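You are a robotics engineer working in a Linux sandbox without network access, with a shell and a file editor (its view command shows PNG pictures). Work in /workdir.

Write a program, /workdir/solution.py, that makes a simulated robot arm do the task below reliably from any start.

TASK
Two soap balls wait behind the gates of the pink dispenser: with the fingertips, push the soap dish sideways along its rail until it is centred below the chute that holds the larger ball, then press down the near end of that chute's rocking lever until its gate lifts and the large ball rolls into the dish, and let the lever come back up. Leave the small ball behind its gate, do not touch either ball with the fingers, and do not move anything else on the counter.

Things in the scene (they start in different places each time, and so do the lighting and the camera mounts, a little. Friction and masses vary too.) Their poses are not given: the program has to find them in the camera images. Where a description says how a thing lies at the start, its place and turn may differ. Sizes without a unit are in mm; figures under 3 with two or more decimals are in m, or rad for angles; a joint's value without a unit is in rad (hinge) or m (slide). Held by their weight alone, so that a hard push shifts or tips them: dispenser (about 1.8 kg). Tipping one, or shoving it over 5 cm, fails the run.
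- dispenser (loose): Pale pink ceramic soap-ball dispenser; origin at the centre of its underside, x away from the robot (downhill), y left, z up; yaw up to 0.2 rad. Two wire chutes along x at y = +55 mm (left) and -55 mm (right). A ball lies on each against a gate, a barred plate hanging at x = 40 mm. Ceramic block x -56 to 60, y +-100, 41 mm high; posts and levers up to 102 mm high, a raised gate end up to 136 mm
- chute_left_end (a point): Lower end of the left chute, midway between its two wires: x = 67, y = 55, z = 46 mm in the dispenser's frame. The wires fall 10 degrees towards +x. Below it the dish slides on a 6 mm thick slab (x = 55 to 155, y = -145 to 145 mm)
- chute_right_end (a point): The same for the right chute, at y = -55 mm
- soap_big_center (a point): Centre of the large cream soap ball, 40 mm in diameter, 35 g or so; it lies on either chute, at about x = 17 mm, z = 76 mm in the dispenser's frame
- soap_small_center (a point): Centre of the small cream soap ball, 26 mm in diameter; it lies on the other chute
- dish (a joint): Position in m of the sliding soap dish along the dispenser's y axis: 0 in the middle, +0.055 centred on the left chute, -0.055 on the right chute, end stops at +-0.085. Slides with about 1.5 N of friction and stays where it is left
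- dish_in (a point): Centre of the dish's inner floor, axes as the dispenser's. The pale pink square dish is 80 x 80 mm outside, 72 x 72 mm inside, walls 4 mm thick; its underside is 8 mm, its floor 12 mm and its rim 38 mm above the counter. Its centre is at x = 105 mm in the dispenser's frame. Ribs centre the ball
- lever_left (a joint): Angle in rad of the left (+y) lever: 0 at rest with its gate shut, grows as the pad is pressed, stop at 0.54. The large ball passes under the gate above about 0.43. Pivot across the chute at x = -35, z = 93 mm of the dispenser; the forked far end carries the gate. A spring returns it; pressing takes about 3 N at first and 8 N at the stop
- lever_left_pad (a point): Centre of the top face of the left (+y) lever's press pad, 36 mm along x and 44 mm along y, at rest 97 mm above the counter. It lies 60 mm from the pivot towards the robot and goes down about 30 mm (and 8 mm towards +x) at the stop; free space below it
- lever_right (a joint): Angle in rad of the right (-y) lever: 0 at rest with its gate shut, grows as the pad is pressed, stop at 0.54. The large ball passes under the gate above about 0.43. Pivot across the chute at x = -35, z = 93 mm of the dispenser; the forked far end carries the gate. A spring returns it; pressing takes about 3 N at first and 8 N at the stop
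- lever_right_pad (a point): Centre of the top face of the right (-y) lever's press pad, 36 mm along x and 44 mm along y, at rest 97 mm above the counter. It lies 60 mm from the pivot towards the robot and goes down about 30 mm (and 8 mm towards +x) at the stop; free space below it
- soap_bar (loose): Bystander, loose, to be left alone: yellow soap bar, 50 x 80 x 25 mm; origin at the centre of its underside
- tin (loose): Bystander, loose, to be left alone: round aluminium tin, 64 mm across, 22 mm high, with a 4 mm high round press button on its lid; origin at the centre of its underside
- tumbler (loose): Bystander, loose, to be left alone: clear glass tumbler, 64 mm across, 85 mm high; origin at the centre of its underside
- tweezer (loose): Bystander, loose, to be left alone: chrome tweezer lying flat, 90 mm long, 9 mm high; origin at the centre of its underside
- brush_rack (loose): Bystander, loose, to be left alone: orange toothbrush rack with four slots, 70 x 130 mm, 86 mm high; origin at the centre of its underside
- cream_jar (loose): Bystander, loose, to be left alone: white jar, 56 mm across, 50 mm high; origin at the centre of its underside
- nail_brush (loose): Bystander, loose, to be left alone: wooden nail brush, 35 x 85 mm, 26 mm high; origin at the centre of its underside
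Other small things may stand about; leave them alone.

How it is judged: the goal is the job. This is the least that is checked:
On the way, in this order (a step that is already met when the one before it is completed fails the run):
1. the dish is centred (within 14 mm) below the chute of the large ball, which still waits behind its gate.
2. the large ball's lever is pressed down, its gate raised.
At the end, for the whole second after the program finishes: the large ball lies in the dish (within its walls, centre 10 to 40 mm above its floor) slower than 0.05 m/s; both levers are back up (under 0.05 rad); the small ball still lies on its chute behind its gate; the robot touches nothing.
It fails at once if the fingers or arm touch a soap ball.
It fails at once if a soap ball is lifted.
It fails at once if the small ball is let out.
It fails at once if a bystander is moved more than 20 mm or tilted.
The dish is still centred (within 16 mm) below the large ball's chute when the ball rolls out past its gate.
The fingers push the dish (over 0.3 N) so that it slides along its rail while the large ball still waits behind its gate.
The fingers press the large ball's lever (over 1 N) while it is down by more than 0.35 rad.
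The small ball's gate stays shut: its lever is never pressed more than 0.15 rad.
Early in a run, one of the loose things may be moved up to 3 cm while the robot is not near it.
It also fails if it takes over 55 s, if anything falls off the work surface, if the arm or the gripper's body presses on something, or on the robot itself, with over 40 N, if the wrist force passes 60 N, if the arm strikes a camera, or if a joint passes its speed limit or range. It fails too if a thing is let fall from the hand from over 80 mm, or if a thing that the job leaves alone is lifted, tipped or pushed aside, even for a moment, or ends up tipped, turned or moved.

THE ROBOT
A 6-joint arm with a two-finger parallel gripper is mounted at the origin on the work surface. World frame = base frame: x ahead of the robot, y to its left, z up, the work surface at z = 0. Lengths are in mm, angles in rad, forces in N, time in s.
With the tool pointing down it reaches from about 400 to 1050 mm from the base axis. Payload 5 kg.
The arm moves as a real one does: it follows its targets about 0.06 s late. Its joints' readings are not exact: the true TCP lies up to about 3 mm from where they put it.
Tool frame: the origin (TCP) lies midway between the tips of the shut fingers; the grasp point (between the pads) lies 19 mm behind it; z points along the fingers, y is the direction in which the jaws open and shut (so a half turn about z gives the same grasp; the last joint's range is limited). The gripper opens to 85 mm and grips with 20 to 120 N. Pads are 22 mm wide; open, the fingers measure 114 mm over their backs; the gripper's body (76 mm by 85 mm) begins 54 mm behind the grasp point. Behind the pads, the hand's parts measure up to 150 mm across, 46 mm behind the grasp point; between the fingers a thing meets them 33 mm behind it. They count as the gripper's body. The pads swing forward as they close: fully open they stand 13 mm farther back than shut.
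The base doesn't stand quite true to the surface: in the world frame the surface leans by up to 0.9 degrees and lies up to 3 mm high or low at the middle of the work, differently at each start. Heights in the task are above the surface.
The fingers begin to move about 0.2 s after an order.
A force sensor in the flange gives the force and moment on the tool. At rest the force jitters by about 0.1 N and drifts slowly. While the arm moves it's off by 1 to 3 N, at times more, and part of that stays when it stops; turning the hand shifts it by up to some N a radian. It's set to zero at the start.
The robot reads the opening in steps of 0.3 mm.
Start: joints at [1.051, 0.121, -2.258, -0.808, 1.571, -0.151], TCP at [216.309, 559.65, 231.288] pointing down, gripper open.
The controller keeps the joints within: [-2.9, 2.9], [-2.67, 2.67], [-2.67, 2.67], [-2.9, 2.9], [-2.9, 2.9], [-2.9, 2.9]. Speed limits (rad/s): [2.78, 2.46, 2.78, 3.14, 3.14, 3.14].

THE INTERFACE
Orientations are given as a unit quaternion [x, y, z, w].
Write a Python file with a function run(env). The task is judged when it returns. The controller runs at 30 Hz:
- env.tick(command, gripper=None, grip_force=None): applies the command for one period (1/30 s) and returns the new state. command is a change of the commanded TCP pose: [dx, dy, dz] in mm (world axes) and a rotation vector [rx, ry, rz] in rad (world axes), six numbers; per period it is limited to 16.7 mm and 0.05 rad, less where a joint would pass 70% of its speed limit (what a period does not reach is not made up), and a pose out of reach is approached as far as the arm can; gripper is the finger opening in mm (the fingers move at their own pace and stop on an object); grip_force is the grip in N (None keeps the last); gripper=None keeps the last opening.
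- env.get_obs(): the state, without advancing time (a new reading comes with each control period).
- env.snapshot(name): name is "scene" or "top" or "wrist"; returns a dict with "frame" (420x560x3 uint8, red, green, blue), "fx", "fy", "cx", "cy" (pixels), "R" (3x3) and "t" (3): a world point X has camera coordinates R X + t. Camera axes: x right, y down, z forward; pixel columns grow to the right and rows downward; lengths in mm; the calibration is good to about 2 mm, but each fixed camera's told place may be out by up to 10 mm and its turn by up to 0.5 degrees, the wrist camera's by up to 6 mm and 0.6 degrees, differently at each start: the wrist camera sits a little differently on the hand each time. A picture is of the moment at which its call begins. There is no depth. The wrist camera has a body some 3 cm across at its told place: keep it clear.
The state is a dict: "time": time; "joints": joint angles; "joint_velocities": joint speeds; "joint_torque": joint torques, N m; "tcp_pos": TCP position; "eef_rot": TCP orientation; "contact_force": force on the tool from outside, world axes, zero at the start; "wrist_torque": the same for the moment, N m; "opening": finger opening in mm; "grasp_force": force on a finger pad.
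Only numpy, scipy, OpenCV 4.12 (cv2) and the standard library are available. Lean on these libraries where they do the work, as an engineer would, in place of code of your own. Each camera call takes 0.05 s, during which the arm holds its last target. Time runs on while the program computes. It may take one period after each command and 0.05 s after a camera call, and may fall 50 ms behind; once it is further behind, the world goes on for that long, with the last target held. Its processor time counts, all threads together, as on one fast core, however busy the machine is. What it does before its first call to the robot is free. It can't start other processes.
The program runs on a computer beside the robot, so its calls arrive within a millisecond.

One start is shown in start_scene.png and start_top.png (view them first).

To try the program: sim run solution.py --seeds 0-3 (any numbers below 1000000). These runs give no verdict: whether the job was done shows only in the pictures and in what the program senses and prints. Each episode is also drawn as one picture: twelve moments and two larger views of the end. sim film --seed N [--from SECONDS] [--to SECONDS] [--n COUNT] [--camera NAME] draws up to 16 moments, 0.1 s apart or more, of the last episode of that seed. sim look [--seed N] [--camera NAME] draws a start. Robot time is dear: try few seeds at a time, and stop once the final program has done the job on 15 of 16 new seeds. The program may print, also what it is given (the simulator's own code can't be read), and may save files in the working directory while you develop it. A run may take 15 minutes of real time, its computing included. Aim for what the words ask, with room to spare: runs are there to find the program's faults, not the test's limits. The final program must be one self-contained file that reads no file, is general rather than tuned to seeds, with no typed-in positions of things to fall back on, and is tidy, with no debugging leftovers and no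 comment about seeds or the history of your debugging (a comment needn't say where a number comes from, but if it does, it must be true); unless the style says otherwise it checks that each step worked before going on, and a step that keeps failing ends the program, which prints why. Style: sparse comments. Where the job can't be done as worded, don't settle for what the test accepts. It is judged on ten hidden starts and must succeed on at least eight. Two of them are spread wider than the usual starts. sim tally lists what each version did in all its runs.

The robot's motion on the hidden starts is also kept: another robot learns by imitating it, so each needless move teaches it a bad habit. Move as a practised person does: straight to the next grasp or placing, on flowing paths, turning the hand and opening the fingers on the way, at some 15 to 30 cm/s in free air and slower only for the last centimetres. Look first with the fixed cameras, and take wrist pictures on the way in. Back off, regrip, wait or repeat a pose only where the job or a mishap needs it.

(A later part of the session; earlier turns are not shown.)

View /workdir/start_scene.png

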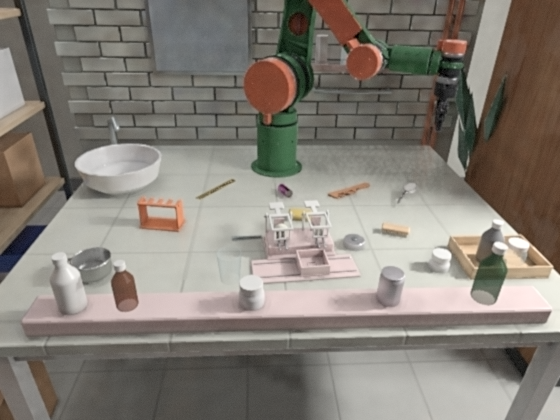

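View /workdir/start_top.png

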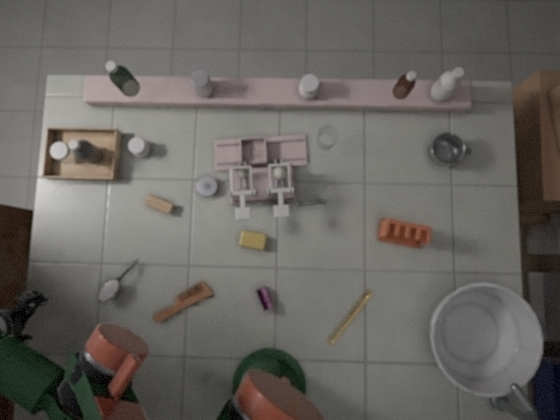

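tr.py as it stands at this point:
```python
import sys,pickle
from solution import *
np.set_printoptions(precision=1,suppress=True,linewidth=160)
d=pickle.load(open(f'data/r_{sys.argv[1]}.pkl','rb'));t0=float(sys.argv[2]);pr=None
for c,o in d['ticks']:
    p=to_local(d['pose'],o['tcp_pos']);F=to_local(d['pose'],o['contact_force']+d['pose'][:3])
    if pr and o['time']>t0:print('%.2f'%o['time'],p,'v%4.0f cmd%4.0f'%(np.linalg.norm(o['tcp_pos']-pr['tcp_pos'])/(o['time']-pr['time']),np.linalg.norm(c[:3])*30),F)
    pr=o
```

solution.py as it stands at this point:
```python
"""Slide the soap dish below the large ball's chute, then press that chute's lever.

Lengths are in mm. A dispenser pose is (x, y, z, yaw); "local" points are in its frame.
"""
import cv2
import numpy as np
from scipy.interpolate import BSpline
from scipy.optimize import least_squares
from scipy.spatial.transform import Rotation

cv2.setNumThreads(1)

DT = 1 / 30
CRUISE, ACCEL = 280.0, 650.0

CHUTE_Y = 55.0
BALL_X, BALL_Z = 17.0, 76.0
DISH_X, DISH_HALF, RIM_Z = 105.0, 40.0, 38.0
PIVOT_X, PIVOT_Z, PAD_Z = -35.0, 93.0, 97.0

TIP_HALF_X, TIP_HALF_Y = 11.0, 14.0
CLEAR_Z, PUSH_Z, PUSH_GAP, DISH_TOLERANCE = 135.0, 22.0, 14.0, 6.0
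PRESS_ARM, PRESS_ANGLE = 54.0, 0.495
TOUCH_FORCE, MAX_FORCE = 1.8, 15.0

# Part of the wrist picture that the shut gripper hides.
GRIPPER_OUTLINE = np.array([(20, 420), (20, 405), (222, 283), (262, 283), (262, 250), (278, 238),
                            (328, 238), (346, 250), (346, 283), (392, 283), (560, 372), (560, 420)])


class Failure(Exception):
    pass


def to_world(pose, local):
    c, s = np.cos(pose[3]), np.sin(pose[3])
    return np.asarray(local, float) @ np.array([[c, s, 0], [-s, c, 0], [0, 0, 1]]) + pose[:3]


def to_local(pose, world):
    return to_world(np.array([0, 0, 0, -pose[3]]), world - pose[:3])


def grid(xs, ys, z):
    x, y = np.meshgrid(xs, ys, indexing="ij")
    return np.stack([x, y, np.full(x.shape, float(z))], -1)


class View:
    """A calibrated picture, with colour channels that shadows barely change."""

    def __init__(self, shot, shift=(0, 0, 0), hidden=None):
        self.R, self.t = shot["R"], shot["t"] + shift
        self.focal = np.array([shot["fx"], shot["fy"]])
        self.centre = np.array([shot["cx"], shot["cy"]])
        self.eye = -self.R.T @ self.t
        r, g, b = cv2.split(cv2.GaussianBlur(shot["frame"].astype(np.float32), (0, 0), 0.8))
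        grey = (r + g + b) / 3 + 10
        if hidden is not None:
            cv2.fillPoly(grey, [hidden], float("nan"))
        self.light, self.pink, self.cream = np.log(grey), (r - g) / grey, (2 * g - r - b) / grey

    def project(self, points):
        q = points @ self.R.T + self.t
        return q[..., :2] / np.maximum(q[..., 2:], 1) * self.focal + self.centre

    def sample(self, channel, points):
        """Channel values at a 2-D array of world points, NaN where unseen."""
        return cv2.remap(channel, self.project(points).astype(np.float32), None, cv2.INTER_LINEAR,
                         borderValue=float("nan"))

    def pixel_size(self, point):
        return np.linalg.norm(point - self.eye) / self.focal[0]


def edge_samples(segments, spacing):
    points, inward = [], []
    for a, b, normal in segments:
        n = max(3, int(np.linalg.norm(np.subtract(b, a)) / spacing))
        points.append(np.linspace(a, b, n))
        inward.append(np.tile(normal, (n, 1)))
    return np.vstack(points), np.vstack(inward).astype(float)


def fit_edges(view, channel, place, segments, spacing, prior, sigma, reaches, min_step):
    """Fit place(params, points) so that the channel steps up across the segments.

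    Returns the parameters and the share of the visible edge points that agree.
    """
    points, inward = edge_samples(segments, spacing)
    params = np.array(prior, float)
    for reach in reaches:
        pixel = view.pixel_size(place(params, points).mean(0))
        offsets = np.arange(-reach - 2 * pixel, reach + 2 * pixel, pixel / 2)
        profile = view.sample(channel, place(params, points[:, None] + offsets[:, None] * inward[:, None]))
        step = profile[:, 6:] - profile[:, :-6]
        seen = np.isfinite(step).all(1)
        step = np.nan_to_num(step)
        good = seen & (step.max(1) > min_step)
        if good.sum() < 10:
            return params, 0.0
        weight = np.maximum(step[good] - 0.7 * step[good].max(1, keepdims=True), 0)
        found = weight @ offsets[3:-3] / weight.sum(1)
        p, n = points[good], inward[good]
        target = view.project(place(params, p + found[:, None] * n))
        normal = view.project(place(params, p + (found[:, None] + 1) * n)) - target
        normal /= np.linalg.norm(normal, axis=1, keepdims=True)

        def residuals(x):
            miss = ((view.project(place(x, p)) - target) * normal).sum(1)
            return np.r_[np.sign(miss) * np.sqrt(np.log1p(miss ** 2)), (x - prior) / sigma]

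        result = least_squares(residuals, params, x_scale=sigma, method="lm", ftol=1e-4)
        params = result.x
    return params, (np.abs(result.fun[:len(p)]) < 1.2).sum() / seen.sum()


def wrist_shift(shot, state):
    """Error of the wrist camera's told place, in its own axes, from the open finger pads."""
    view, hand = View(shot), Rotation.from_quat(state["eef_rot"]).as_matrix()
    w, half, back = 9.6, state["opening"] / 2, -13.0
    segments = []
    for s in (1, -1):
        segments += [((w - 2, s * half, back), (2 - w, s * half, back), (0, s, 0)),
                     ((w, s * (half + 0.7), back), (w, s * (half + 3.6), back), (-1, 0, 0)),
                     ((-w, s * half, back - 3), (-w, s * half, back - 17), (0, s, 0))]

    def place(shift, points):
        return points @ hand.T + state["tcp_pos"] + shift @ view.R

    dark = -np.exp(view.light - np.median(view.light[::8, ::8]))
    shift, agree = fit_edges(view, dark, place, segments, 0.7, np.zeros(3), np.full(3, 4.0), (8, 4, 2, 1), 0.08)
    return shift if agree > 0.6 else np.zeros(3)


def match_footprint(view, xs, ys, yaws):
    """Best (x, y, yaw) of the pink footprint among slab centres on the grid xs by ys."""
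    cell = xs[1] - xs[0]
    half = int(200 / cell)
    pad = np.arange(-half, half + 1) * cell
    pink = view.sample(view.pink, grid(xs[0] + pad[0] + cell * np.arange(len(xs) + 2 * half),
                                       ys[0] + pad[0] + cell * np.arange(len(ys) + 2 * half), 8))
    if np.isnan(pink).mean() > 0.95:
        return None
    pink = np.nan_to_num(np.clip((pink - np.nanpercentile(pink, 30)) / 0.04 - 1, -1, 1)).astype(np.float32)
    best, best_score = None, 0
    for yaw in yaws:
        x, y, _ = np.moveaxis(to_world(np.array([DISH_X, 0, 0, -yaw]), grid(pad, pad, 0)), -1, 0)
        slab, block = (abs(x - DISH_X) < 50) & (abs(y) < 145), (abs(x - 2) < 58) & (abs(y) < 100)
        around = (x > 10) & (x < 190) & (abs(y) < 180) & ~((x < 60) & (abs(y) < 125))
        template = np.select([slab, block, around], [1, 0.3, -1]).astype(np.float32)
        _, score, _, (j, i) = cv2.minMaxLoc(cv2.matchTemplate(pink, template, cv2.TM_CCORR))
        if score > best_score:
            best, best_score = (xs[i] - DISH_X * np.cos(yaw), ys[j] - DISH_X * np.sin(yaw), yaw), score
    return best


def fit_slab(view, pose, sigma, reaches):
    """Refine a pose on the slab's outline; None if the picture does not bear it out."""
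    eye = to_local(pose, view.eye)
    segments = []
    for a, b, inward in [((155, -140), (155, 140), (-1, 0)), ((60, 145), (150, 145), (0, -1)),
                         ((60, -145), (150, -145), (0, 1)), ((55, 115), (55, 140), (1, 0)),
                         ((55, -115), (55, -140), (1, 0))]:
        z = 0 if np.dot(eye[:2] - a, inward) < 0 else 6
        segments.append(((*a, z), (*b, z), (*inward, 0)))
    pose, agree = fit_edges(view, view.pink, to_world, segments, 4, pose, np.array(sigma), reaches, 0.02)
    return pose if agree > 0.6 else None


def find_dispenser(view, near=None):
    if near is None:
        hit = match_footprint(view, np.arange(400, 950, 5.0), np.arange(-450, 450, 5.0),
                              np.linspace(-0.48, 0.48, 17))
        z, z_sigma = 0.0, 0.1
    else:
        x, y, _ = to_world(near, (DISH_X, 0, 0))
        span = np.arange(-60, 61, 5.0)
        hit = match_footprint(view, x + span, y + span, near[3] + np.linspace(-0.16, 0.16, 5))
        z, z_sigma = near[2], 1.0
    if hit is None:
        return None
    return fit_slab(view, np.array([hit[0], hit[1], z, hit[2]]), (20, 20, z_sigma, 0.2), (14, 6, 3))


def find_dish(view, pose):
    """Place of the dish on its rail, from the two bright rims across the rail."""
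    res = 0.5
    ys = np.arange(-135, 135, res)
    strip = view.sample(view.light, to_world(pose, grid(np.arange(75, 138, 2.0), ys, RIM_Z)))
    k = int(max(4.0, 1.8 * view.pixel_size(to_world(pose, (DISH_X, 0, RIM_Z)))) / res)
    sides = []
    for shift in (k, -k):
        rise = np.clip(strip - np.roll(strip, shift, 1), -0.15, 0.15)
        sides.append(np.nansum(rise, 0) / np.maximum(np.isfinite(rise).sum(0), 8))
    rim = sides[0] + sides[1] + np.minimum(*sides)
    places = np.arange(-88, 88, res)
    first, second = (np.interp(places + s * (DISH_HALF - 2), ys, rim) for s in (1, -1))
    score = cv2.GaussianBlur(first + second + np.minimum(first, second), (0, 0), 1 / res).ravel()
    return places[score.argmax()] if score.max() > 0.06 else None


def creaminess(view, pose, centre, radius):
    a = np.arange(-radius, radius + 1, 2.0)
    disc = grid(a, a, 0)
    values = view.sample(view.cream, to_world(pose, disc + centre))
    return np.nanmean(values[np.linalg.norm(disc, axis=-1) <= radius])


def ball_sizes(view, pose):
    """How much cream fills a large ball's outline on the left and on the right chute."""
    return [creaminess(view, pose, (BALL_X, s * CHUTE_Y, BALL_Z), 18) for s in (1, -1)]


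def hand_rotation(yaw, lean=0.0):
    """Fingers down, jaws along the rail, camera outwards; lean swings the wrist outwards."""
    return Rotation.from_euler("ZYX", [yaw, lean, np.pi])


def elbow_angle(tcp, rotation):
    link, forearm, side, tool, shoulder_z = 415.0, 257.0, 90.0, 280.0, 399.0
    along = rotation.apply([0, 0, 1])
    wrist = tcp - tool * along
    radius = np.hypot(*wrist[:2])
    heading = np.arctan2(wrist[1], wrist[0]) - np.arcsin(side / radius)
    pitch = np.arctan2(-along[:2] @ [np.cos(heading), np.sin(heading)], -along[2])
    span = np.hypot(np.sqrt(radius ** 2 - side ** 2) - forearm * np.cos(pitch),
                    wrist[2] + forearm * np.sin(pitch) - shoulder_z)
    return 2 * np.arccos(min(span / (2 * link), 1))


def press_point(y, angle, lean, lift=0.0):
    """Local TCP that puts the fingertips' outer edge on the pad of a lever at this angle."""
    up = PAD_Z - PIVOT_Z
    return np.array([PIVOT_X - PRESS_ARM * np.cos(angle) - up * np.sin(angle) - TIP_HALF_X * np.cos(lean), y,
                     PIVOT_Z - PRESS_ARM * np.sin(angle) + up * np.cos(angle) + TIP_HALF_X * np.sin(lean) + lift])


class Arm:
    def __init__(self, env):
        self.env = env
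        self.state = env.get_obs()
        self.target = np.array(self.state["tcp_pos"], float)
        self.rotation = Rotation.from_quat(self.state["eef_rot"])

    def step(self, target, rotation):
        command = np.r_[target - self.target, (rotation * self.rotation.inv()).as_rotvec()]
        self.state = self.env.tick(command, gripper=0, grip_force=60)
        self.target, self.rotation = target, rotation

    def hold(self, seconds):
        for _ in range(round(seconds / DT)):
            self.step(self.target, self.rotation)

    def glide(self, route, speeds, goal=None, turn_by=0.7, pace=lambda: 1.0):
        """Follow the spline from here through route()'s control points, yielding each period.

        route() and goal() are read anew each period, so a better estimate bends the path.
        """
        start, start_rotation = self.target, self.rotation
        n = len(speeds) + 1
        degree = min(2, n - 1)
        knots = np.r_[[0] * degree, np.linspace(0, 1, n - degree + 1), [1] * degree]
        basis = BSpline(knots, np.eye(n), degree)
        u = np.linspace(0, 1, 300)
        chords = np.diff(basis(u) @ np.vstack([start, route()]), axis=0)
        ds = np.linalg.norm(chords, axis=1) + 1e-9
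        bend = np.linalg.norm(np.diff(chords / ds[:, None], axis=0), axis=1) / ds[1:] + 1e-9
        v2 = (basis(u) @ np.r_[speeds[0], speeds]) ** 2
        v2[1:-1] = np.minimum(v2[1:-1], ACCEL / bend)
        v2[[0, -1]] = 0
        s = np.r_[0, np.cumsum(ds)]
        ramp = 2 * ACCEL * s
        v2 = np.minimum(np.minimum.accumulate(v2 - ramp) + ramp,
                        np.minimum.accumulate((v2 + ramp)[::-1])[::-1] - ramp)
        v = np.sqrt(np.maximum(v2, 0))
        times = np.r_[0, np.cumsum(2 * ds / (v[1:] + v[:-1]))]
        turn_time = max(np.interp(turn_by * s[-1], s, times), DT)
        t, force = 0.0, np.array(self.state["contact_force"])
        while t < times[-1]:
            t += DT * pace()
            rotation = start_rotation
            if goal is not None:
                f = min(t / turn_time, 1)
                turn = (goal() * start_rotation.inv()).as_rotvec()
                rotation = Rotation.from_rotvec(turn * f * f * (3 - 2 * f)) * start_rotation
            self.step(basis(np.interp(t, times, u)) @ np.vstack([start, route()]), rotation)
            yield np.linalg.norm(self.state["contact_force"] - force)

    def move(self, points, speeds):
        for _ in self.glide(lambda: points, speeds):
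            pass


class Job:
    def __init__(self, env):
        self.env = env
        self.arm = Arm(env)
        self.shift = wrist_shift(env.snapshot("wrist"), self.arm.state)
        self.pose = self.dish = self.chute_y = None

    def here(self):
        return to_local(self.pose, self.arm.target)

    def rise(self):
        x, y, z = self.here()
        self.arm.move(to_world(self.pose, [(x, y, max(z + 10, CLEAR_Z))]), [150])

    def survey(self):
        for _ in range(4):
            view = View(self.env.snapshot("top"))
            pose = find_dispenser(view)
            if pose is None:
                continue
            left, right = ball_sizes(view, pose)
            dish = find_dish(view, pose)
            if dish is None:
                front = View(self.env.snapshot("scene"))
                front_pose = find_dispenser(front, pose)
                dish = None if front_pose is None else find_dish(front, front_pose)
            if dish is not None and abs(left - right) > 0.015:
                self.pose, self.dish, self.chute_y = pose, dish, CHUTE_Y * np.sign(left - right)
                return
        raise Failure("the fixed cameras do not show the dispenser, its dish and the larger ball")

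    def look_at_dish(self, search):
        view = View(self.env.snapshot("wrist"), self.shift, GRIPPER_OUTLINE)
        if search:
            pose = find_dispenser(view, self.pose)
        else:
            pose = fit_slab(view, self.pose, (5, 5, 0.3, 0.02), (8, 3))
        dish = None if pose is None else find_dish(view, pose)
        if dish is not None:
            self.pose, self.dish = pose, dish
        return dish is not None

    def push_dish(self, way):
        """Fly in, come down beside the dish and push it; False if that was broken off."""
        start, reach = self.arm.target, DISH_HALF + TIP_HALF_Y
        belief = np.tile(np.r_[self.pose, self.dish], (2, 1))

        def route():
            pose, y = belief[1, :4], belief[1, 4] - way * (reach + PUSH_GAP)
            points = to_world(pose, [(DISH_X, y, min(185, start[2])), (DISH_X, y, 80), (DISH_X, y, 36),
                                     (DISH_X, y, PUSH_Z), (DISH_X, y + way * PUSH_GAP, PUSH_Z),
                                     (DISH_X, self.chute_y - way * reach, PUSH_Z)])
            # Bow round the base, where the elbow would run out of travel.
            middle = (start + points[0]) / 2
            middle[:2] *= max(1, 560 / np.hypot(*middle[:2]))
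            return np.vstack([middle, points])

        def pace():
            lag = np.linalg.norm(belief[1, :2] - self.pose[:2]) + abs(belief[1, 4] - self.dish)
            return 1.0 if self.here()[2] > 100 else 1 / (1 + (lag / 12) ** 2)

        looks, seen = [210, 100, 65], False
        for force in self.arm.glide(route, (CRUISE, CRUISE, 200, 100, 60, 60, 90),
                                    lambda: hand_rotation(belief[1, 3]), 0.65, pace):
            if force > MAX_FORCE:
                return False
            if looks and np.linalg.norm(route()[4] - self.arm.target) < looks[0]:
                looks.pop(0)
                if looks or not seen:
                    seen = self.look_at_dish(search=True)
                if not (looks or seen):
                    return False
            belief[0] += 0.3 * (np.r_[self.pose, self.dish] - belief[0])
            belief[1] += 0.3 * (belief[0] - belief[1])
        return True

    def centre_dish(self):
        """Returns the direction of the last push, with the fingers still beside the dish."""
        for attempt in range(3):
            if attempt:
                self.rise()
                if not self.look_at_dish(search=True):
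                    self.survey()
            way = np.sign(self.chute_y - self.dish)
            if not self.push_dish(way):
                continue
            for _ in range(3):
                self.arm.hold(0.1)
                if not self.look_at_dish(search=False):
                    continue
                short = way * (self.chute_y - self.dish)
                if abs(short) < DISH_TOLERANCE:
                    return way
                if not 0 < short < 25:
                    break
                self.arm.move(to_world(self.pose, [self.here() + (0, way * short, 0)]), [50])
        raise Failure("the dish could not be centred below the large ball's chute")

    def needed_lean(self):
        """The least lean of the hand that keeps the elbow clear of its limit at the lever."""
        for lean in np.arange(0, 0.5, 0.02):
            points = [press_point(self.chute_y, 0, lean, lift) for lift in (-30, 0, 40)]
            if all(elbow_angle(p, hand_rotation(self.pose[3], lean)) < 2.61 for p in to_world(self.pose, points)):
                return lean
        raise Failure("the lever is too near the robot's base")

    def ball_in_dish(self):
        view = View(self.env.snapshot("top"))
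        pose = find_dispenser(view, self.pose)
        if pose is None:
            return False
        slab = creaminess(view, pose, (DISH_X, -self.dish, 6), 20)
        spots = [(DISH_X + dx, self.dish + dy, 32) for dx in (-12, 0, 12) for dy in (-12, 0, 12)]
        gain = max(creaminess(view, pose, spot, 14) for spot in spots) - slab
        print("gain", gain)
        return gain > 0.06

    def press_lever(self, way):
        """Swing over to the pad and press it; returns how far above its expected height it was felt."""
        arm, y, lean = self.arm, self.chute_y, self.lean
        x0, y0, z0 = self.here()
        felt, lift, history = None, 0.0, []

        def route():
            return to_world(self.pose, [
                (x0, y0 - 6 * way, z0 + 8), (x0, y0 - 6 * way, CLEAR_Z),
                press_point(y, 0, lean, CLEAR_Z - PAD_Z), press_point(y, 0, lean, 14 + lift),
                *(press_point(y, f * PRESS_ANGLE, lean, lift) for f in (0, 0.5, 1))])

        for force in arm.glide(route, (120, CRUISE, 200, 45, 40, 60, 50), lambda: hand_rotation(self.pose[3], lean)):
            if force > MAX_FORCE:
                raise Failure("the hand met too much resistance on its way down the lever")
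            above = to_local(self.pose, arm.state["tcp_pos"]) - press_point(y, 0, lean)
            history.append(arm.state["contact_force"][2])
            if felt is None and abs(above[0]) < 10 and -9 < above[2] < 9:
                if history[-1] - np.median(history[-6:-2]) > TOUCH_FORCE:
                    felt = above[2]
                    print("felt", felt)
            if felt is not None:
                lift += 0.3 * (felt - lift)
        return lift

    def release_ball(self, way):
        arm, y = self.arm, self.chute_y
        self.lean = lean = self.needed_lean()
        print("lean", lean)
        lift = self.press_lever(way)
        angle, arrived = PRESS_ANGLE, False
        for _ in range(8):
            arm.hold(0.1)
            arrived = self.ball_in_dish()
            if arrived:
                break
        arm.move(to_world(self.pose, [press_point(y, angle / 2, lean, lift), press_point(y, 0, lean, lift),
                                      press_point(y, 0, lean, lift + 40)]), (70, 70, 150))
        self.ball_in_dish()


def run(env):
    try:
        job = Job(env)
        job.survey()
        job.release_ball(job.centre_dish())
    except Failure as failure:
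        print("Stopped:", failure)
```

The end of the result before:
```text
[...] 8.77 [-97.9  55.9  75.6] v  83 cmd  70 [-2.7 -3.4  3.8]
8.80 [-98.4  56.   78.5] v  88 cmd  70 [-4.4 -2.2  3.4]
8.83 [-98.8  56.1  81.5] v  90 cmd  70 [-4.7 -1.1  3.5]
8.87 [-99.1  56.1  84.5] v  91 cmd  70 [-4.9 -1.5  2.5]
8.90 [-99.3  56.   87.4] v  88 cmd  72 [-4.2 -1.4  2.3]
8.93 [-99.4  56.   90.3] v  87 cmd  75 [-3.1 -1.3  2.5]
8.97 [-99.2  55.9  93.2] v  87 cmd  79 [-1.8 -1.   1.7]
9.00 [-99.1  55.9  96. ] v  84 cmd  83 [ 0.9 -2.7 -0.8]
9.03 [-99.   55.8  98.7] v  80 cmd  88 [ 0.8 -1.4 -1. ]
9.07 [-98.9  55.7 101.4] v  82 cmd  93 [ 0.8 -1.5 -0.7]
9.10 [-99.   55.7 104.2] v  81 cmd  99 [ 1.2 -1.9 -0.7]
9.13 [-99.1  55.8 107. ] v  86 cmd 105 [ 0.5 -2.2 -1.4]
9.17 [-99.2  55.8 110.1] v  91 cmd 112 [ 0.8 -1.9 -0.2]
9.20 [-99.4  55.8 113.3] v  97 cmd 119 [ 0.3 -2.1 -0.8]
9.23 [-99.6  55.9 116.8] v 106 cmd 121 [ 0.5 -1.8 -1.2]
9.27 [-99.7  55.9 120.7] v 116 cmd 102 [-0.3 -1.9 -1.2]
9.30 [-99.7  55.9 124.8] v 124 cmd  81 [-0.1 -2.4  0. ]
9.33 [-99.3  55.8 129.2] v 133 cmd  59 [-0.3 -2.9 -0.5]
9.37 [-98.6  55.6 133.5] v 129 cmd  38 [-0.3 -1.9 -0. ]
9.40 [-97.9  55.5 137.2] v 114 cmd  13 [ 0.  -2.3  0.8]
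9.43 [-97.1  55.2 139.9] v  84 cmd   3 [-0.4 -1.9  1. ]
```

```bash
cd /workdir; python3 - <<'E'
s=open('solution.py').read()
s=s.replace("CRUISE, ACCEL = 280.0, 650.0","CRUISE, ACCEL, MAX_STEP = 270.0, 600.0, 16.0")
s=s.replace("TIP_HALF_X, TIP_HALF_Y = 11.0, 14.0","TIP_HALF_X, TIP_HALF_Y = 11.0, 15.0")
s=s.replace("TOUCH_FORCE, MAX_FORCE = 1.8, 15.0","TOUCH_FORCE, BUMP_FORCE, STOP_FORCE = 2.0, 10.0, 14.0")
s=s.replace("from scipy.optimize","from scipy.ndimage import uniform_filter1d\nfrom scipy.optimize")
a=s.index("class Arm:");b=s.index("class Job:")
s=s[:a]+'''def schedule(basis, points, speeds):
    """Spline parameter for each period, within the speed and acceleration limits."""
    u = np.linspace(0, 1, 600)
    weights = basis(u)
    chords = np.diff(weights @ points, axis=0)
    ds = np.linalg.norm(chords, axis=1) + 1e-9
    bend = np.linalg.norm(np.diff(chords / ds[:, None], axis=0), axis=1) / ds[1:] + 1e-9
    v2 = (weights @ speeds) ** 2
    v2[1:-1] = np.minimum(v2[1:-1], ACCEL / bend)
    v2[[0, -1]] = 0
    s = np.r_[0, np.cumsum(ds)]
    ramp = 2 * ACCEL * s
    v2 = np.minimum(np.minimum.accumulate(v2 - ramp) + ramp,
                    np.minimum.accumulate((v2 + ramp)[::-1])[::-1] - ramp)
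    v = np.sqrt(np.maximum(v2, 1e-9))
    times = np.r_[0, np.cumsum(2 * ds / (v[1:] + v[:-1]))]
    travelled = np.interp(np.arange(-2 * DT, times[-1] + 3 * DT, DT), times, s)
    return np.interp(uniform_filter1d(travelled, 5, mode="nearest"), s, u)


class Arm:
    def __init__(self, env):
        self.env = env
        self.state = env.get_obs()
        self.target = np.array(self.state["tcp_pos"], float)
        self.rotation = Rotation.from_quat(self.state["eef_rot"])
        self.forces = [self.state["contact_force"]] * 15

    def step(self, target, rotation):
        shift = target - self.target
        shift *= MAX_STEP / max(MAX_STEP, np.linalg.norm(shift))
        turn = (rotation * self.rotation.inv()).as_rotvec()
        self.state = self.env.tick(np.r_[shift, turn], gripper=0, grip_force=60)
        self.target, self.rotation = self.target + shift, rotation
        self.forces.append(self.state["contact_force"])

    def force_jump(self, periods):
        """The force now, less the sensor's drifting offset as it was just before."""
        return self.forces[-1] - np.median(self.forces[-2 - periods:-2], axis=0)

    def hold(self, seconds):
        for _ in range(round(seconds / DT)):
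            self.step(self.target, self.rotation)

    def glide(self, route, speeds, goal=None, turn_by=0.6, pace=lambda: 1.0):
        """Follow the spline from here along route()'s control points, yielding each period.

        route() and goal() are read anew each period, so a better estimate bends the path.
        """
        start, start_rotation = self.target, self.rotation
        n = len(speeds) + 1
        degree = min(2, n - 1)
        basis = BSpline(np.r_[[0] * degree, np.linspace(0, 1, n - degree + 1), [1] * degree], np.eye(n), degree)
        u = schedule(basis, np.vstack([start, route()]), np.r_[speeds[0], speeds])
        k, last = 0.0, len(u) - 1
        while k < last:
            k += pace()
            rotation = start_rotation
            if goal is not None:
                f = min(k / (turn_by * last), 1)
                turn = (goal() * start_rotation.inv()).as_rotvec()
                rotation = Rotation.from_rotvec(turn * f * f * (3 - 2 * f)) * start_rotation
            self.step(basis(np.interp(k, np.arange(len(u)), u)) @ np.vstack([start, route()]), rotation)
            yield

    def move(self, points, speeds):
        for _ in self.glide(lambda: points, speeds):
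            pass


'''+s[b:]
s=s.replace("self.pose = self.dish = self.chute_y = None","self.pose = self.dish = self.chute_y = None\n        self.lean = self.pad_error = self.free_force = 0.0")
s=s.replace('''        for force in self.arm.glide(route, (CRUISE, CRUISE, 200, 100, 60, 60, 90),
                                    lambda: hand_rotation(belief[1, 3]), 0.65, pace):
            if force > MAX_FORCE:''','''        for _ in self.arm.glide(route, (CRUISE, CRUISE, 160, 90, 60, 60, 80),
                                lambda: hand_rotation(belief[1, 3]), 0.5, pace):
            if np.linalg.norm(self.arm.force_jump(12)) > BUMP_FORCE:''')
s=s.replace("0.3 * (np.r_[self.pose, self.dish]","0.22 * (np.r_[self.pose, self.dish]").replace("0.3 * (belief[0]","0.22 * (belief[0]")
s=s.replace('        print("gain", gain)\n','')
a=s.index("    def press_lever(")
s=s[:a]+'''    def on_pad(self, angle, lift=0.0):
        return to_world(self.pose, press_point(self.chute_y, angle, self.lean, self.pad_error + lift))

    def over_pad(self):
        """Measured place of the fingertips relative to the resting pad, in local axes."""
        return to_local(self.pose, self.arm.state["tcp_pos"]) - to_local(self.pose, self.on_pad(0))

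    def load(self):
        return self.arm.forces[-1][2] - self.free_force

    def press_lever(self, way):
        """Swing over the levers to the pad and press it, correcting its height at first touch."""
        arm, beside = self.arm, self.here() - (0, 6 * way, 0)
        self.lean, felt = self.needed_lean(), None

        def route():
            return np.vstack([to_world(self.pose, [beside + (0, 0, 10), (*beside[:2], CLEAR_Z + 10)]),
                              self.on_pad(0, 50), self.on_pad(0, 4),
                              *(self.on_pad(f * PRESS_ANGLE) for f in (0.1, 0.55, 1))])

        for _ in arm.glide(route, (130, CRUISE, 190, 45, 45, 55, 35),
                           lambda: hand_rotation(self.pose[3], self.lean), 0.55):
            dx, _, height = self.over_pad()
            if felt is None and (abs(dx) > 15 or height > 10):
                if np.linalg.norm(arm.force_jump(12)) > BUMP_FORCE:
                    raise Failure("the hand met something on its way to the lever")
                self.free_force = np.median([f[2] for f in arm.forces[-8:]])
                continue
            if felt is None and arm.force_jump(4)[2] > TOUCH_FORCE and self.load() > TOUCH_FORCE:
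                felt = max(height, -8)
            if felt is not None:
                self.pad_error += 0.15 * (felt - self.pad_error)
            if self.load() > STOP_FORCE:
                break
        if self.load() < TOUCH_FORCE:
            raise Failure("the fingers missed the lever's pad")

    def await_ball(self):
        """Hold the lever until the ball is in the dish, pressing a little deeper if it stays put."""
        for attempt in range(6):
            if attempt and self.load() < STOP_FORCE - 2:
                self.arm.move([self.arm.target - (0, 0, 1.5)], [10])
            for _ in range(4):
                self.arm.hold(0.15)
                if self.ball_in_dish():
                    return True
        return False

    def release_lever(self):
        """Let the lever rise and lift off; True if it pushed the fingers all the way up."""
        pushing, clear = [], []
        route = [self.on_pad(PRESS_ANGLE / 2), self.on_pad(0), self.on_pad(0, 32)]
        for _ in self.arm.glide(lambda: route, (70, 80, 140)):
            height = self.over_pad()[2]
            if -9 < height < -1:
                pushing.append(self.load())
            elif height > 8:
                clear.append(self.load())
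        return bool(pushing and clear) and np.mean(pushing) - np.mean(clear) > 1.0

    def dispense(self):
        self.survey()
        self.press_lever(self.centre_dish())
        arrived = self.await_ball()
        lever_up = self.release_lever()
        if not (self.ball_in_dish() or self.ball_in_dish()):
            raise Failure("the ball left the dish again" if arrived else "the ball did not roll into the dish")
        if not lever_up:
            raise Failure("the lever was not felt to come back up")


def run(env):
    job = Job(env)
    try:
        job.dispense()
    except Failure as failure:
        print("Stopped:", failure)
        if job.pose is not None and job.here()[2] < CLEAR_Z - 15:
            job.rise()
    else:
        print("The large ball is in the dish and the lever is back up.")
'''
open('solution.py','w').write(s)
w=open('wrap.txt').read()
w=w.replace("Job.look_at_dish=look;",'''_b=Job.ball_in_dish
def bid(self):
    r=_b(self);print('ball',round(self.arm.state['time'],2),r,'over',self.over_pad().round(1),'load %.1f paderr %.1f lean %.2f'%(self.load(),self.pad_error,self.lean));return r
Job.ball_in_dish=bid
Job.look_at_dish=look;''')
w=w.replace("        print(h,","        a=find_dispenser(View(s.shots[1][1]));v=View(s.shots[-3][1]);b=find_dispenser(v,j.pose);print('moved',None if b is None else (b-a).round(3))\n        print(h,")
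open('wrap.txt','w').write(w)
E
# fallback test: the ball check is blinded so that the press goes on to the stop
(cat solution.py wrap.txt; echo "Job.ball_in_dish=lambda self: bid(self) and False") > dbg.py; sim run dbg.py --seeds 4; python3 tr.py 2f1414 2.4 | awk 'NR%2'
```

```text
seed 4: ran (16.97 s)
  peaks (forces smoothed over 0.04 s; joint_speed as a share of its limit): {'wrist_N': 16.44, 'joint_speed': 0.23}
  printed:
    survey [527.617 -74.914   0.006  -0.175] 2.5 -55.0 [-0.5 -1.8  3.7]
    look 2.63 True [535.467 -76.082  -0.008  -0.165] 1.0 tcp [ 13.8 177.5 193.8]
    look 3.42 True [535.541 -77.787  -0.612  -0.166] 1.0 tcp [104.7  70.3 131.8]
    look 5.57 True [535.178 -78.694  -1.286  -0.165] -52.0 tcp [105.3   0.6  23. ]
    ball 8.75 True over [  4.    0.3 -26.9] load 4.1 paderr 2.2 lean 0.14
    ball 8.93 True over [  4.6   0.2 -25.9] load 4.8 paderr 2.2 lean 0.14
    ball 9.12 True over [  4.6   0.2 -25.9] load 5.0 paderr 2.2 lean 0.14
    ball 9.3 True over [  4.6   0.2 -25.8] load 4.9 paderr 2.2 lean 0.14
    ball 9.82 True over [  4.7   0.2 -27.2] load 8.3 paderr 2.2 lean 0.14
    ball 10.0 True over [  4.7   0.1 -27.1] load 8.1 paderr 2.2 lean 0.14
    ball 10.18 True over [  4.7   0.2 -27.2] load 8.1 paderr 2.2 lean 0.14
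    ball 10.37 True over [  4.7   0.2 -27.2] load 8.1 paderr 2.2 lean 0.14
    ball 10.88 True over [  4.6   0.2 -28.7] load 8.5 paderr 2.2 lean 0.14
    ball 11.07 True over [  4.6   0.2 -28.7] load 8.5 paderr 2.2 lean 0.14
    ball 11.25 True over [  4.6   0.2 -28.7] load 8.3 paderr 2.2 lean 0.14
    ball 11.43 True over [  4.6   0.2 -28.7] load 8.4 paderr 2.2 lean 0.14
    ball 11.95 True over [  4.4   0.2 -30.3] load 8.8 paderr 2.2 lean 0.14
    ball 12.13 True over [  4.4   0.2 -30.3] load 9.1 paderr 2.2 lean 0.14
    ball 12.32 True over [  4.4   0.2 -30.3] load 8.8 paderr 2.2 lean 0.14
    ball 12.5 True over [  4.4   0.3 -30.3] load 8.9 paderr 2.2 lean 0.14
    ball 13.02 True over [  4.8   0.1 -31.5] load 16.0 paderr 2.2 lean 0.14
    ball 13.2 True over [  4.8   0.1 -31.5] load 16.0 paderr 2.2 lean 0.14
    ball 13.38 True over [  4.8   0.1 -31.5] load 15.9 paderr 2.2 lean 0.14
    ball 13.57 True over [  4.9   0.1 -31.5] load 15.9 paderr 2.2 lean 0.14
    ball 13.75 True over [  4.9   0.1 -31.5] load 15.8 paderr 2.2 lean 0.14
    ball 13.93 True over [  4.8   0.1 -31.5] load 16.1 paderr 2.2 lean 0.14
    ball 14.12 True over [  4.8   0.1 -31.5] load 15.8 paderr 2.2 lean 0.14
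    ball 14.3 True over [  4.9   0.1 -31.5] load 15.8 paderr 2.2 lean 0.14
    ball 15.42 True over [ 2.3  0.2 36.7] load 0.5 paderr 2.2 lean 0.14
    ball 15.42 True over [ 2.3  0.2 36.7] load 0.5 paderr 2.2 lean 0.14
    Stopped: the ball did not roll into the dish
    moved [ 5.589  1.341 -0.779  0.007]
    2f1414 T 15.52 elbow -2.626
seed 4 drawn, picture: /workdir/pics/film_17_4.png
1 run
2.43 [-18.8 222.9 198.8] v 270 cmd 270 [-0.3  5.5 -0.1]
2.50 [ -7.9 208.7 197.6] v 269 cmd 270 [ 0.3  4.9 -0.5]
2.57 [  2.8 194.3 196.5] v 268 cmd 269 [-0.8  6.  -0.7]
2.63 [ 13.6 180.1 195.1] v 269 cmd 268 [-0.7  5.6  1.1]
2.75 [ 26.9 163.2 191.7] v 120 cmd 276 [-1.2  6.9  0.2]
2.82 [ 34.5 153.9 190.1] v 209 cmd 277 [-1.5  6.7  0.4]
2.88 [ 46.2 140.7 188.6] v 280 cmd 274 [-1.6  6.8  0.7]
2.95 [ 59.  126.3 185.5] v 292 cmd 269 [-0.6  7.4  0.9]
3.02 [ 71.  112.4 180.8] v 281 cmd 257 [-0.7  6.  -0.3]
3.08 [ 81.6  99.6 174.5] v 261 cmd 230 [-0.1  5.7 -0.6]
3.15 [ 90.6  88.6 167.1] v 232 cmd 192 [0.1 5.6 0.9]
3.22 [ 97.4  80.1 158.9] v 196 cmd 158 [0.8 6.  0.9]
3.28 [101.8  74.5 150.1] v 161 cmd 138 [0.8 5.6 0.6]
3.35 [104.   71.7 141.3] v 139 cmd 144 [0.9 6.3 0.6]
3.42 [104.9  71.2 132.5] v 132 cmd 168 [0.4 5.7 0. ]
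3.53 [103.9  71.7 117.7] v 114 cmd 185 [-0.8  6.3 -0.6]
3.60 [105.5  71.9 111.9] v  95 cmd 181 [0.5 6.9 1.6]
3.67 [106.4  71.9 102.2] v 166 cmd 167 [-0.7  5.4  0.6]
3.73 [104.9  71.9  88.4] v 217 cmd 154 [0.7 6.  1. ]
3.80 [103.5  71.9  75. ] v 196 cmd 141 [-0.3  5.5 -0.2]
3.87 [102.7  71.9  63.7] v 159 cmd 128 [-0.4  5.9 -0.6]
3.93 [102.6  71.8  54.7] v 128 cmd 115 [-0.3  5.7 -0.1]
4.00 [102.9  71.7  47.3] v 106 cmd 103 [-0.4  4.9 -0.6]
4.07 [103.3  71.6  41.1] v  91 cmd  92 [-0.9  5.9 -0.8]
4.13 [104.   71.6  35.7] v  81 cmd  81 [-0.   5.2 -0.4]
4.20 [104.7  71.5  30.8] v  71 cmd  68 [ 0.2  5.6 -0.1]
4.27 [105.1  70.9  26.3] v  67 cmd  60 [-0.3  6.1 -1. ]
4.33 [104.9  68.5  22.6] v  68 cmd  59 [ 0.   6.6 -0.8]
4.40 [104.8  64.4  21.1] v  67 cmd  60 [-0.7  6.1 -0.6]
4.47 [105.6  59.6  22.1] v  75 cmd  60 [-0.5  6.1 -0.6]
4.53 [106.6  55.1  24. ] v  73 cmd  61 [ 0.1  6.2 -0.4]
4.60 [107.   50.8  25.3] v  64 cmd  62 [-0.4  6.6 -1. ]
4.67 [106.8  46.8  25.6] v  59 cmd  63 [ 1.7  8.  -0.5]
4.73 [106.6  42.8  25.4] v  62 cmd  65 [1.  7.6 1.8]
4.80 [106.5  38.6  25.1] v  63 cmd  66 [0.6 7.2 2.2]
4.87 [106.3  34.2  24.7] v  65 cmd  68 [0.9 8.7 2.3]
4.93 [106.   29.8  24.2] v  68 cmd  69 [0.  7.9 1.9]
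5.00 [105.7  25.2  23.8] v  70 cmd  71 [0.4 8.2 1.5]
5.07 [105.5  20.5  23.4] v  70 cmd  72 [-0.   8.5  1. ]
5.13 [105.4  15.7  23.3] v  73 cmd  74 [0.3 8.3 1.7]
5.20 [105.3  10.8  23.2] v  74 cmd  69 [0.2 7.5 1.4]
5.27 [105.3   6.   23.1] v  69 cmd  49 [0.7 7.2 1.9]
5.33 [105.3   2.3  23. ] v  50 cmd  21 [0.5 6.8 1.5]
5.40 [105.3   0.5  23. ] v  19 cmd   5 [-0.2  7.3  1.5]
5.47 [105.3   0.3  23.1] v   2 cmd   0 [-0.1  7.3  1.1]
5.53 [105.3   0.4  23. ] v   2 cmd   0 [-0.1  6.1 -0.1]
5.65 [105.2   0.9  23. ] v   4 cmd   2 [-0.1  6.2 -0.3]
5.72 [105.2   1.2  23. ] v   3 cmd  18 [-0.   5.9  0.4]
5.78 [104.6   1.7  22.7] v  17 cmd  50 [-0.2  5.8 -0.2]
5.85 [103.5   2.8  23.6] v  33 cmd  90 [-0.6  5.4 -0.9]
5.92 [102.7   4.4  27.7] v  80 cmd 125 [-0.5  5.2 -1.5]
5.98 [102.5   5.8  35.7] v 135 cmd 148 [-0.   5.3 -1.1]
6.05 [103.    6.8  46.7] v 175 cmd 161 [ 0.4  6.1 -1. ]
6.12 [103.8   7.3  59.4] v 192 cmd 174 [-0.5  5.7 -0.8]
6.18 [104.2   7.6  72.2] v 192 cmd 183 [-0.3  5.7  0.1]
6.25 [103.6   7.7  84.7] v 186 cmd 179 [-0.7  5.8 -0.1]
6.32 [103.    7.7  97.1] v 188 cmd 166 [-0.4  5.2 -0. ]
6.38 [101.9   7.3 109.3] v 183 cmd 163 [ 1.2  5.7 -0. ]
6.45 [ 98.8   6.  120.3] v 169 cmd 175 [ 0.9  5.9 -0.2]
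6.52 [ 91.9   3.7 128.8] v 171 cmd 202 [1.1 6.7 0.7]
6.58 [ 81.    0.5 135.3] v 205 cmd 229 [0.3 6.4 0. ]
6.65 [ 67.1  -3.5 140.4] v 238 cmd 242 [0.8 5.8 0.6]
6.72 [ 51.5  -8.1 144.4] v 254 cmd 242 [-0.1  6.3  0.2]
6.78 [ 35.4 -12.8 147.2] v 253 cmd 238 [-0.3  5.8 -0.9]
6.85 [ 19.9 -17.6 149. ] v 242 cmd 233 [-0.2  6.2  0.1]
6.92 [  5.  -22.1 149.7] v 232 cmd 227 [0.3 6.6 1.2]
6.98 [ -9.6 -26.6 149.5] v 228 cmd 221 [1.9 6.4 0.9]
7.05 [-23.8 -30.8 148.8] v 223 cmd 214 [0.6 6.  0.9]
7.12 [-37.9 -34.9 147.8] v 217 cmd 206 [ 0.5  5.6 -0.7]
7.18 [-51.  -38.9 147. ] v 202 cmd 196 [0.7 5.6 0.4]
7.25 [-63.3 -42.8 146. ] v 191 cmd 185 [0.2 5.8 0.2]
7.32 [-74.7 -46.4 144.6] v 177 cmd 166 [1.  5.6 1.7]
7.38 [-84.9 -49.7 142.4] v 159 cmd 134 [-0.5  5.2  0.6]
7.45 [-93.2 -52.2 139.3] v 130 cmd 100 [-0.8  5.6  0.5]
7.52 [-98.2 -53.9 135.5] v  88 cmd  85 [-1.4  5.2  0.8]
7.58 [-99.8 -54.6 131. ] v  73 cmd  88 [-0.9  5.5  0.8]
7.65 [-99.1 -54.8 125.1] v  94 cmd  88 [0.3 6.6 1.6]
7.72 [-99.  -54.8 117.7] v 115 cmd  74 [0.4 5.8 1.1]
7.78 [-99.6 -54.6 110.3] v 109 cmd  62 [0.7 5.4 0.6]
7.85 [-100.5  -54.4  104.5] v  82 cmd  52 [0.4 5.8 0.4]
7.92 [-100.7  -54.3  100.7] v  48 cmd  47 [-2.4  6.6  3.8]
7.98 [-100.4  -54.4   98.4] v  32 cmd  37 [-4.2  6.4  4.1]
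8.05 [-99.9 -54.6  96.8] v  25 cmd  41 [-4.4  5.2  4.4]
8.12 [-99.2 -54.8  95.2] v  28 cmd  45 [-4.3  4.9  4.5]
8.18 [-98.7 -55.   92.8] v  41 cmd  47 [-3.7  4.5  5.1]
8.25 [-98.6 -54.9  89.2] v  56 cmd  47 [2.5 3.7 6.9]
8.32 [-98.2 -54.8  85.4] v  58 cmd  45 [3.8 5.3 7. ]
8.38 [-97.5 -54.8  81.8] v  54 cmd  42 [3.6 5.  7.8]
8.45 [-96.7 -54.8  78.7] v  46 cmd  36 [3.1 5.  8.8]
8.52 [-96.1 -54.7  76.1] v  39 cmd  20 [3.  4.9 9.2]
8.58 [-96.  -54.6  74.1] v  26 cmd   5 [3.2 4.2 9.3]
8.65 [-96.2 -54.6  73.2] v   9 cmd   0 [3.8 4.4 9.5]
8.72 [-96.1 -54.6  73.5] v   6 cmd   0 [-2.9  5.4  6.9]
8.83 [-95.5 -54.8  74.5] v  11 cmd   0 [-4.9  4.6  5.9]
8.90 [-95.3 -54.8  74.8] v   4 cmd   0 [-4.7  4.7  6. ]
9.02 [-95.3 -54.8  74.8] v   0 cmd   0 [-4.7  4.4  6.1]
9.08 [-95.3 -54.9  74.8] v   1 cmd   0 [-4.6  4.7  6.1]
9.20 [-95.3 -54.8  74.8] v   0 cmd   0 [-4.7  4.5  6.2]
9.27 [-95.3 -54.8  74.8] v   1 cmd   0 [-4.7  4.5  6. ]
9.38 [-95.3 -54.8  74.8] v   0 cmd   1 [-4.8  4.5  6.1]
9.45 [-95.2 -54.8  74.9] v   2 cmd   5 [-4.6  4.3  6.1]
9.52 [-95.3 -54.8  74.8] v   1 cmd   9 [-4.8  4.6  6. ]
9.58 [-95.  -54.9  74.6] v   5 cmd   6 [-4.2  4.7  6.5]
9.65 [-95.1 -54.9  74.1] v   9 cmd   2 [0.5 4.7 8.3]
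9.72 [-95.2 -54.8  73.6] v   7 cmd   0 [3.2 4.8 9.4]
9.78 [-95.2 -54.8  73.5] v   1 cmd   0 [3.2 4.6 9.4]
9.90 [-95.2 -54.8  73.5] v   1 cmd   0 [3.2 4.5 9.1]
9.97 [-95.2 -54.8  73.5] v   1 cmd   0 [3.6 4.5 9.4]
10.08 [-95.1 -54.9  73.5] v   0 cmd   0 [3.2 4.9 9.2]
10.15 [-95.2 -54.8  73.5] v   1 cmd   0 [3.2 4.6 9.2]
10.27 [-95.2 -54.9  73.5] v   0 cmd   0 [3.2 4.7 9.3]
10.33 [-95.2 -54.8  73.5] v   1 cmd   0 [3.  4.4 9.4]
10.45 [-95.2 -54.8  73.5] v   0 cmd   1 [3.2 4.6 9.2]
10.52 [-95.1 -54.9  73.6] v   2 cmd   5 [2.  4.9 8.6]
10.58 [-95.  -54.9  73.6] v   2 cmd   9 [-0.7  5.5  7.5]
10.65 [-94.9 -54.9  73.3] v   6 cmd   6 [-0.1  5.8  7.9]
10.72 [-94.9 -54.9  72.7] v   7 cmd   2 [3.1 5.4 9.4]
10.78 [-95.2 -54.8  72.2] v   8 cmd   0 [3.  4.8 9.2]
10.85 [-95.3 -54.8  72. ] v   1 cmd   0 [2.9 5.1 9.5]
10.97 [-95.3 -54.8  72. ] v   0 cmd   0 [3.2 4.8 9.7]
11.03 [-95.3 -54.8  72. ] v   1 cmd   0 [3.  4.9 9.6]
11.15 [-95.3 -54.8  72. ] v   0 cmd   0 [2.9 4.8 9.5]
11.22 [-95.3 -54.8  72. ] v   1 cmd   0 [3.1 4.7 9.8]
11.33 [-95.3 -54.8  72. ] v   0 cmd   0 [3.1 4.8 9.6]
11.40 [-95.3 -54.8  72. ] v   1 cmd   0 [3.  4.9 9.5]
11.52 [-95.3 -54.8  72. ] v   0 cmd   1 [3.  5.  9.5]
11.58 [-95.3 -54.8  72. ] v   1 cmd   5 [1.8 5.  9.1]
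11.65 [-95.2 -54.8  72. ] v   2 cmd   9 [-0.6  5.5  7.8]
11.72 [-95.  -54.9  71.7] v   5 cmd   6 [0.5 6.3 8.4]
11.78 [-95.1 -54.8  71.2] v  10 cmd   2 [3.2 5.7 9.8]
11.85 [-95.4 -54.8  70.6] v   9 cmd   0 [ 3.1  4.9 10.1]
11.92 [-95.5 -54.8  70.4] v   2 cmd   0 [ 3.2  4.8 10.1]
12.03 [-95.4 -54.8  70.4] v   1 cmd   0 [ 3.4  4.7 10. ]
12.10 [-95.5 -54.8  70.4] v   1 cmd   0 [ 3.2  4.8 10. ]
12.22 [-95.5 -54.8  70.4] v   0 cmd   0 [ 3.2  5.1 10.1]
12.28 [-95.5 -54.8  70.4] v   1 cmd   0 [ 3.1  4.9 10.1]
12.40 [-95.5 -54.8  70.4] v   0 cmd   0 [ 3.3  4.8 10. ]
12.47 [-95.5 -54.8  70.4] v   2 cmd   0 [ 3.1  4.9 10.1]
12.58 [-95.5 -54.8  70.4] v   1 cmd   1 [3.5 4.7 9.9]
12.65 [-95.4 -54.8  70.5] v   2 cmd   5 [2.4 5.2 9.6]
12.72 [-95.3 -54.8  70.4] v   2 cmd   9 [-0.9  5.6  8.3]
12.78 [-95.2 -54.8  70.2] v   6 cmd   6 [0.7 5.9 9. ]
12.85 [-95.2 -54.8  69.6] v   8 cmd   2 [ 2.7  5.8 10.1]
12.92 [-95.2 -54.8  69.2] v   4 cmd   0 [ 3.2  6.1 16.9]
12.98 [-95.  -54.9  69.2] v   2 cmd   0 [-0.2  7.2 17.4]
13.10 [-95.1 -54.9  69.2] v   0 cmd   0 [-0.3  7.1 16.9]
13.17 [-95.  -54.9  69.2] v   1 cmd   0 [-0.5  7.  17.1]
13.28 [-95.  -54.9  69.2] v   0 cmd   0 [-0.4  7.1 17.3]
13.35 [-95.  -54.9  69.2] v   1 cmd   0 [-0.2  6.9 17.1]
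13.47 [-95.  -54.9  69.2] v   0 cmd   0 [-0.1  7.  17.2]
13.53 [-95.  -54.9  69.2] v   1 cmd   0 [-0.5  7.1 16.9]
13.65 [-95.  -54.9  69.2] v   0 cmd   0 [-0.2  7.  17.1]
13.72 [-95.  -54.9  69.2] v   1 cmd   0 [-0.4  7.  17.2]
13.83 [-95.  -54.9  69.2] v   0 cmd   0 [-0.3  7.2 17.2]
13.90 [-95.  -54.9  69.2] v   2 cmd   0 [-0.3  7.1 17.2]
14.02 [-95.  -54.9  69.2] v   0 cmd   0 [-0.2  7.  17.2]
14.08 [-95.1 -54.9  69.2] v   1 cmd   0 [-0.2  7.1 17.1]
14.20 [-95.  -54.9  69.2] v   0 cmd   0 [-0.4  6.7 17.2]
14.27 [-95.1 -54.9  69.2] v   1 cmd   0 [-0.2  7.4 17.2]
14.38 [-95.  -54.9  69.2] v   0 cmd   2 [-0.4  7.2 17.2]
14.45 [-95.1 -54.9  69.2] v   1 cmd  18 [-0.7  6.9 15.9]
14.52 [-95.4 -54.8  69.5] v   9 cmd  46 [ 2.6  5.2 10.1]
14.58 [-96.2 -54.6  70.9] v  30 cmd  66 [2.4 2.3 9.1]
14.65 [-97.4 -54.2  74.2] v  61 cmd  71 [-3.   2.6  5.5]
14.72 [-98.5 -54.   79.2] v  83 cmd  71 [-4.7  4.7  3.5]
14.78 [-98.9 -54.   85.3] v  93 cmd  73 [-4.4  4.   3.7]
14.85 [-99.1 -54.1  91.2] v  87 cmd  76 [-4.1  4.3  3.7]
14.92 [-99.3 -54.1  96.5] v  79 cmd  82 [-2.8  5.1  3.1]
14.98 [-99.8 -54.  101.5] v  74 cmd  90 [2.3 5.4 2.7]
15.05 [-100.9  -53.7  106.4] v  77 cmd 101 [ 0.1  5.4 -0.2]
15.12 [-101.9  -53.4  112.1] v  91 cmd 105 [-0.   6.3 -0.3]
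15.18 [-101.9  -53.4  119.1] v 112 cmd  90 [-0.3  5.4 -1. ]
15.25 [-100.8  -53.7  126.9] v 119 cmd  54 [0.5 5.4 0.9]
15.32 [-99.1 -54.2 133.7] v  97 cmd  21 [0.6 5.9 1. ]
15.38 [-97.7 -54.7 137.3] v  41 cmd   3 [0.5 6.  1.8]
```

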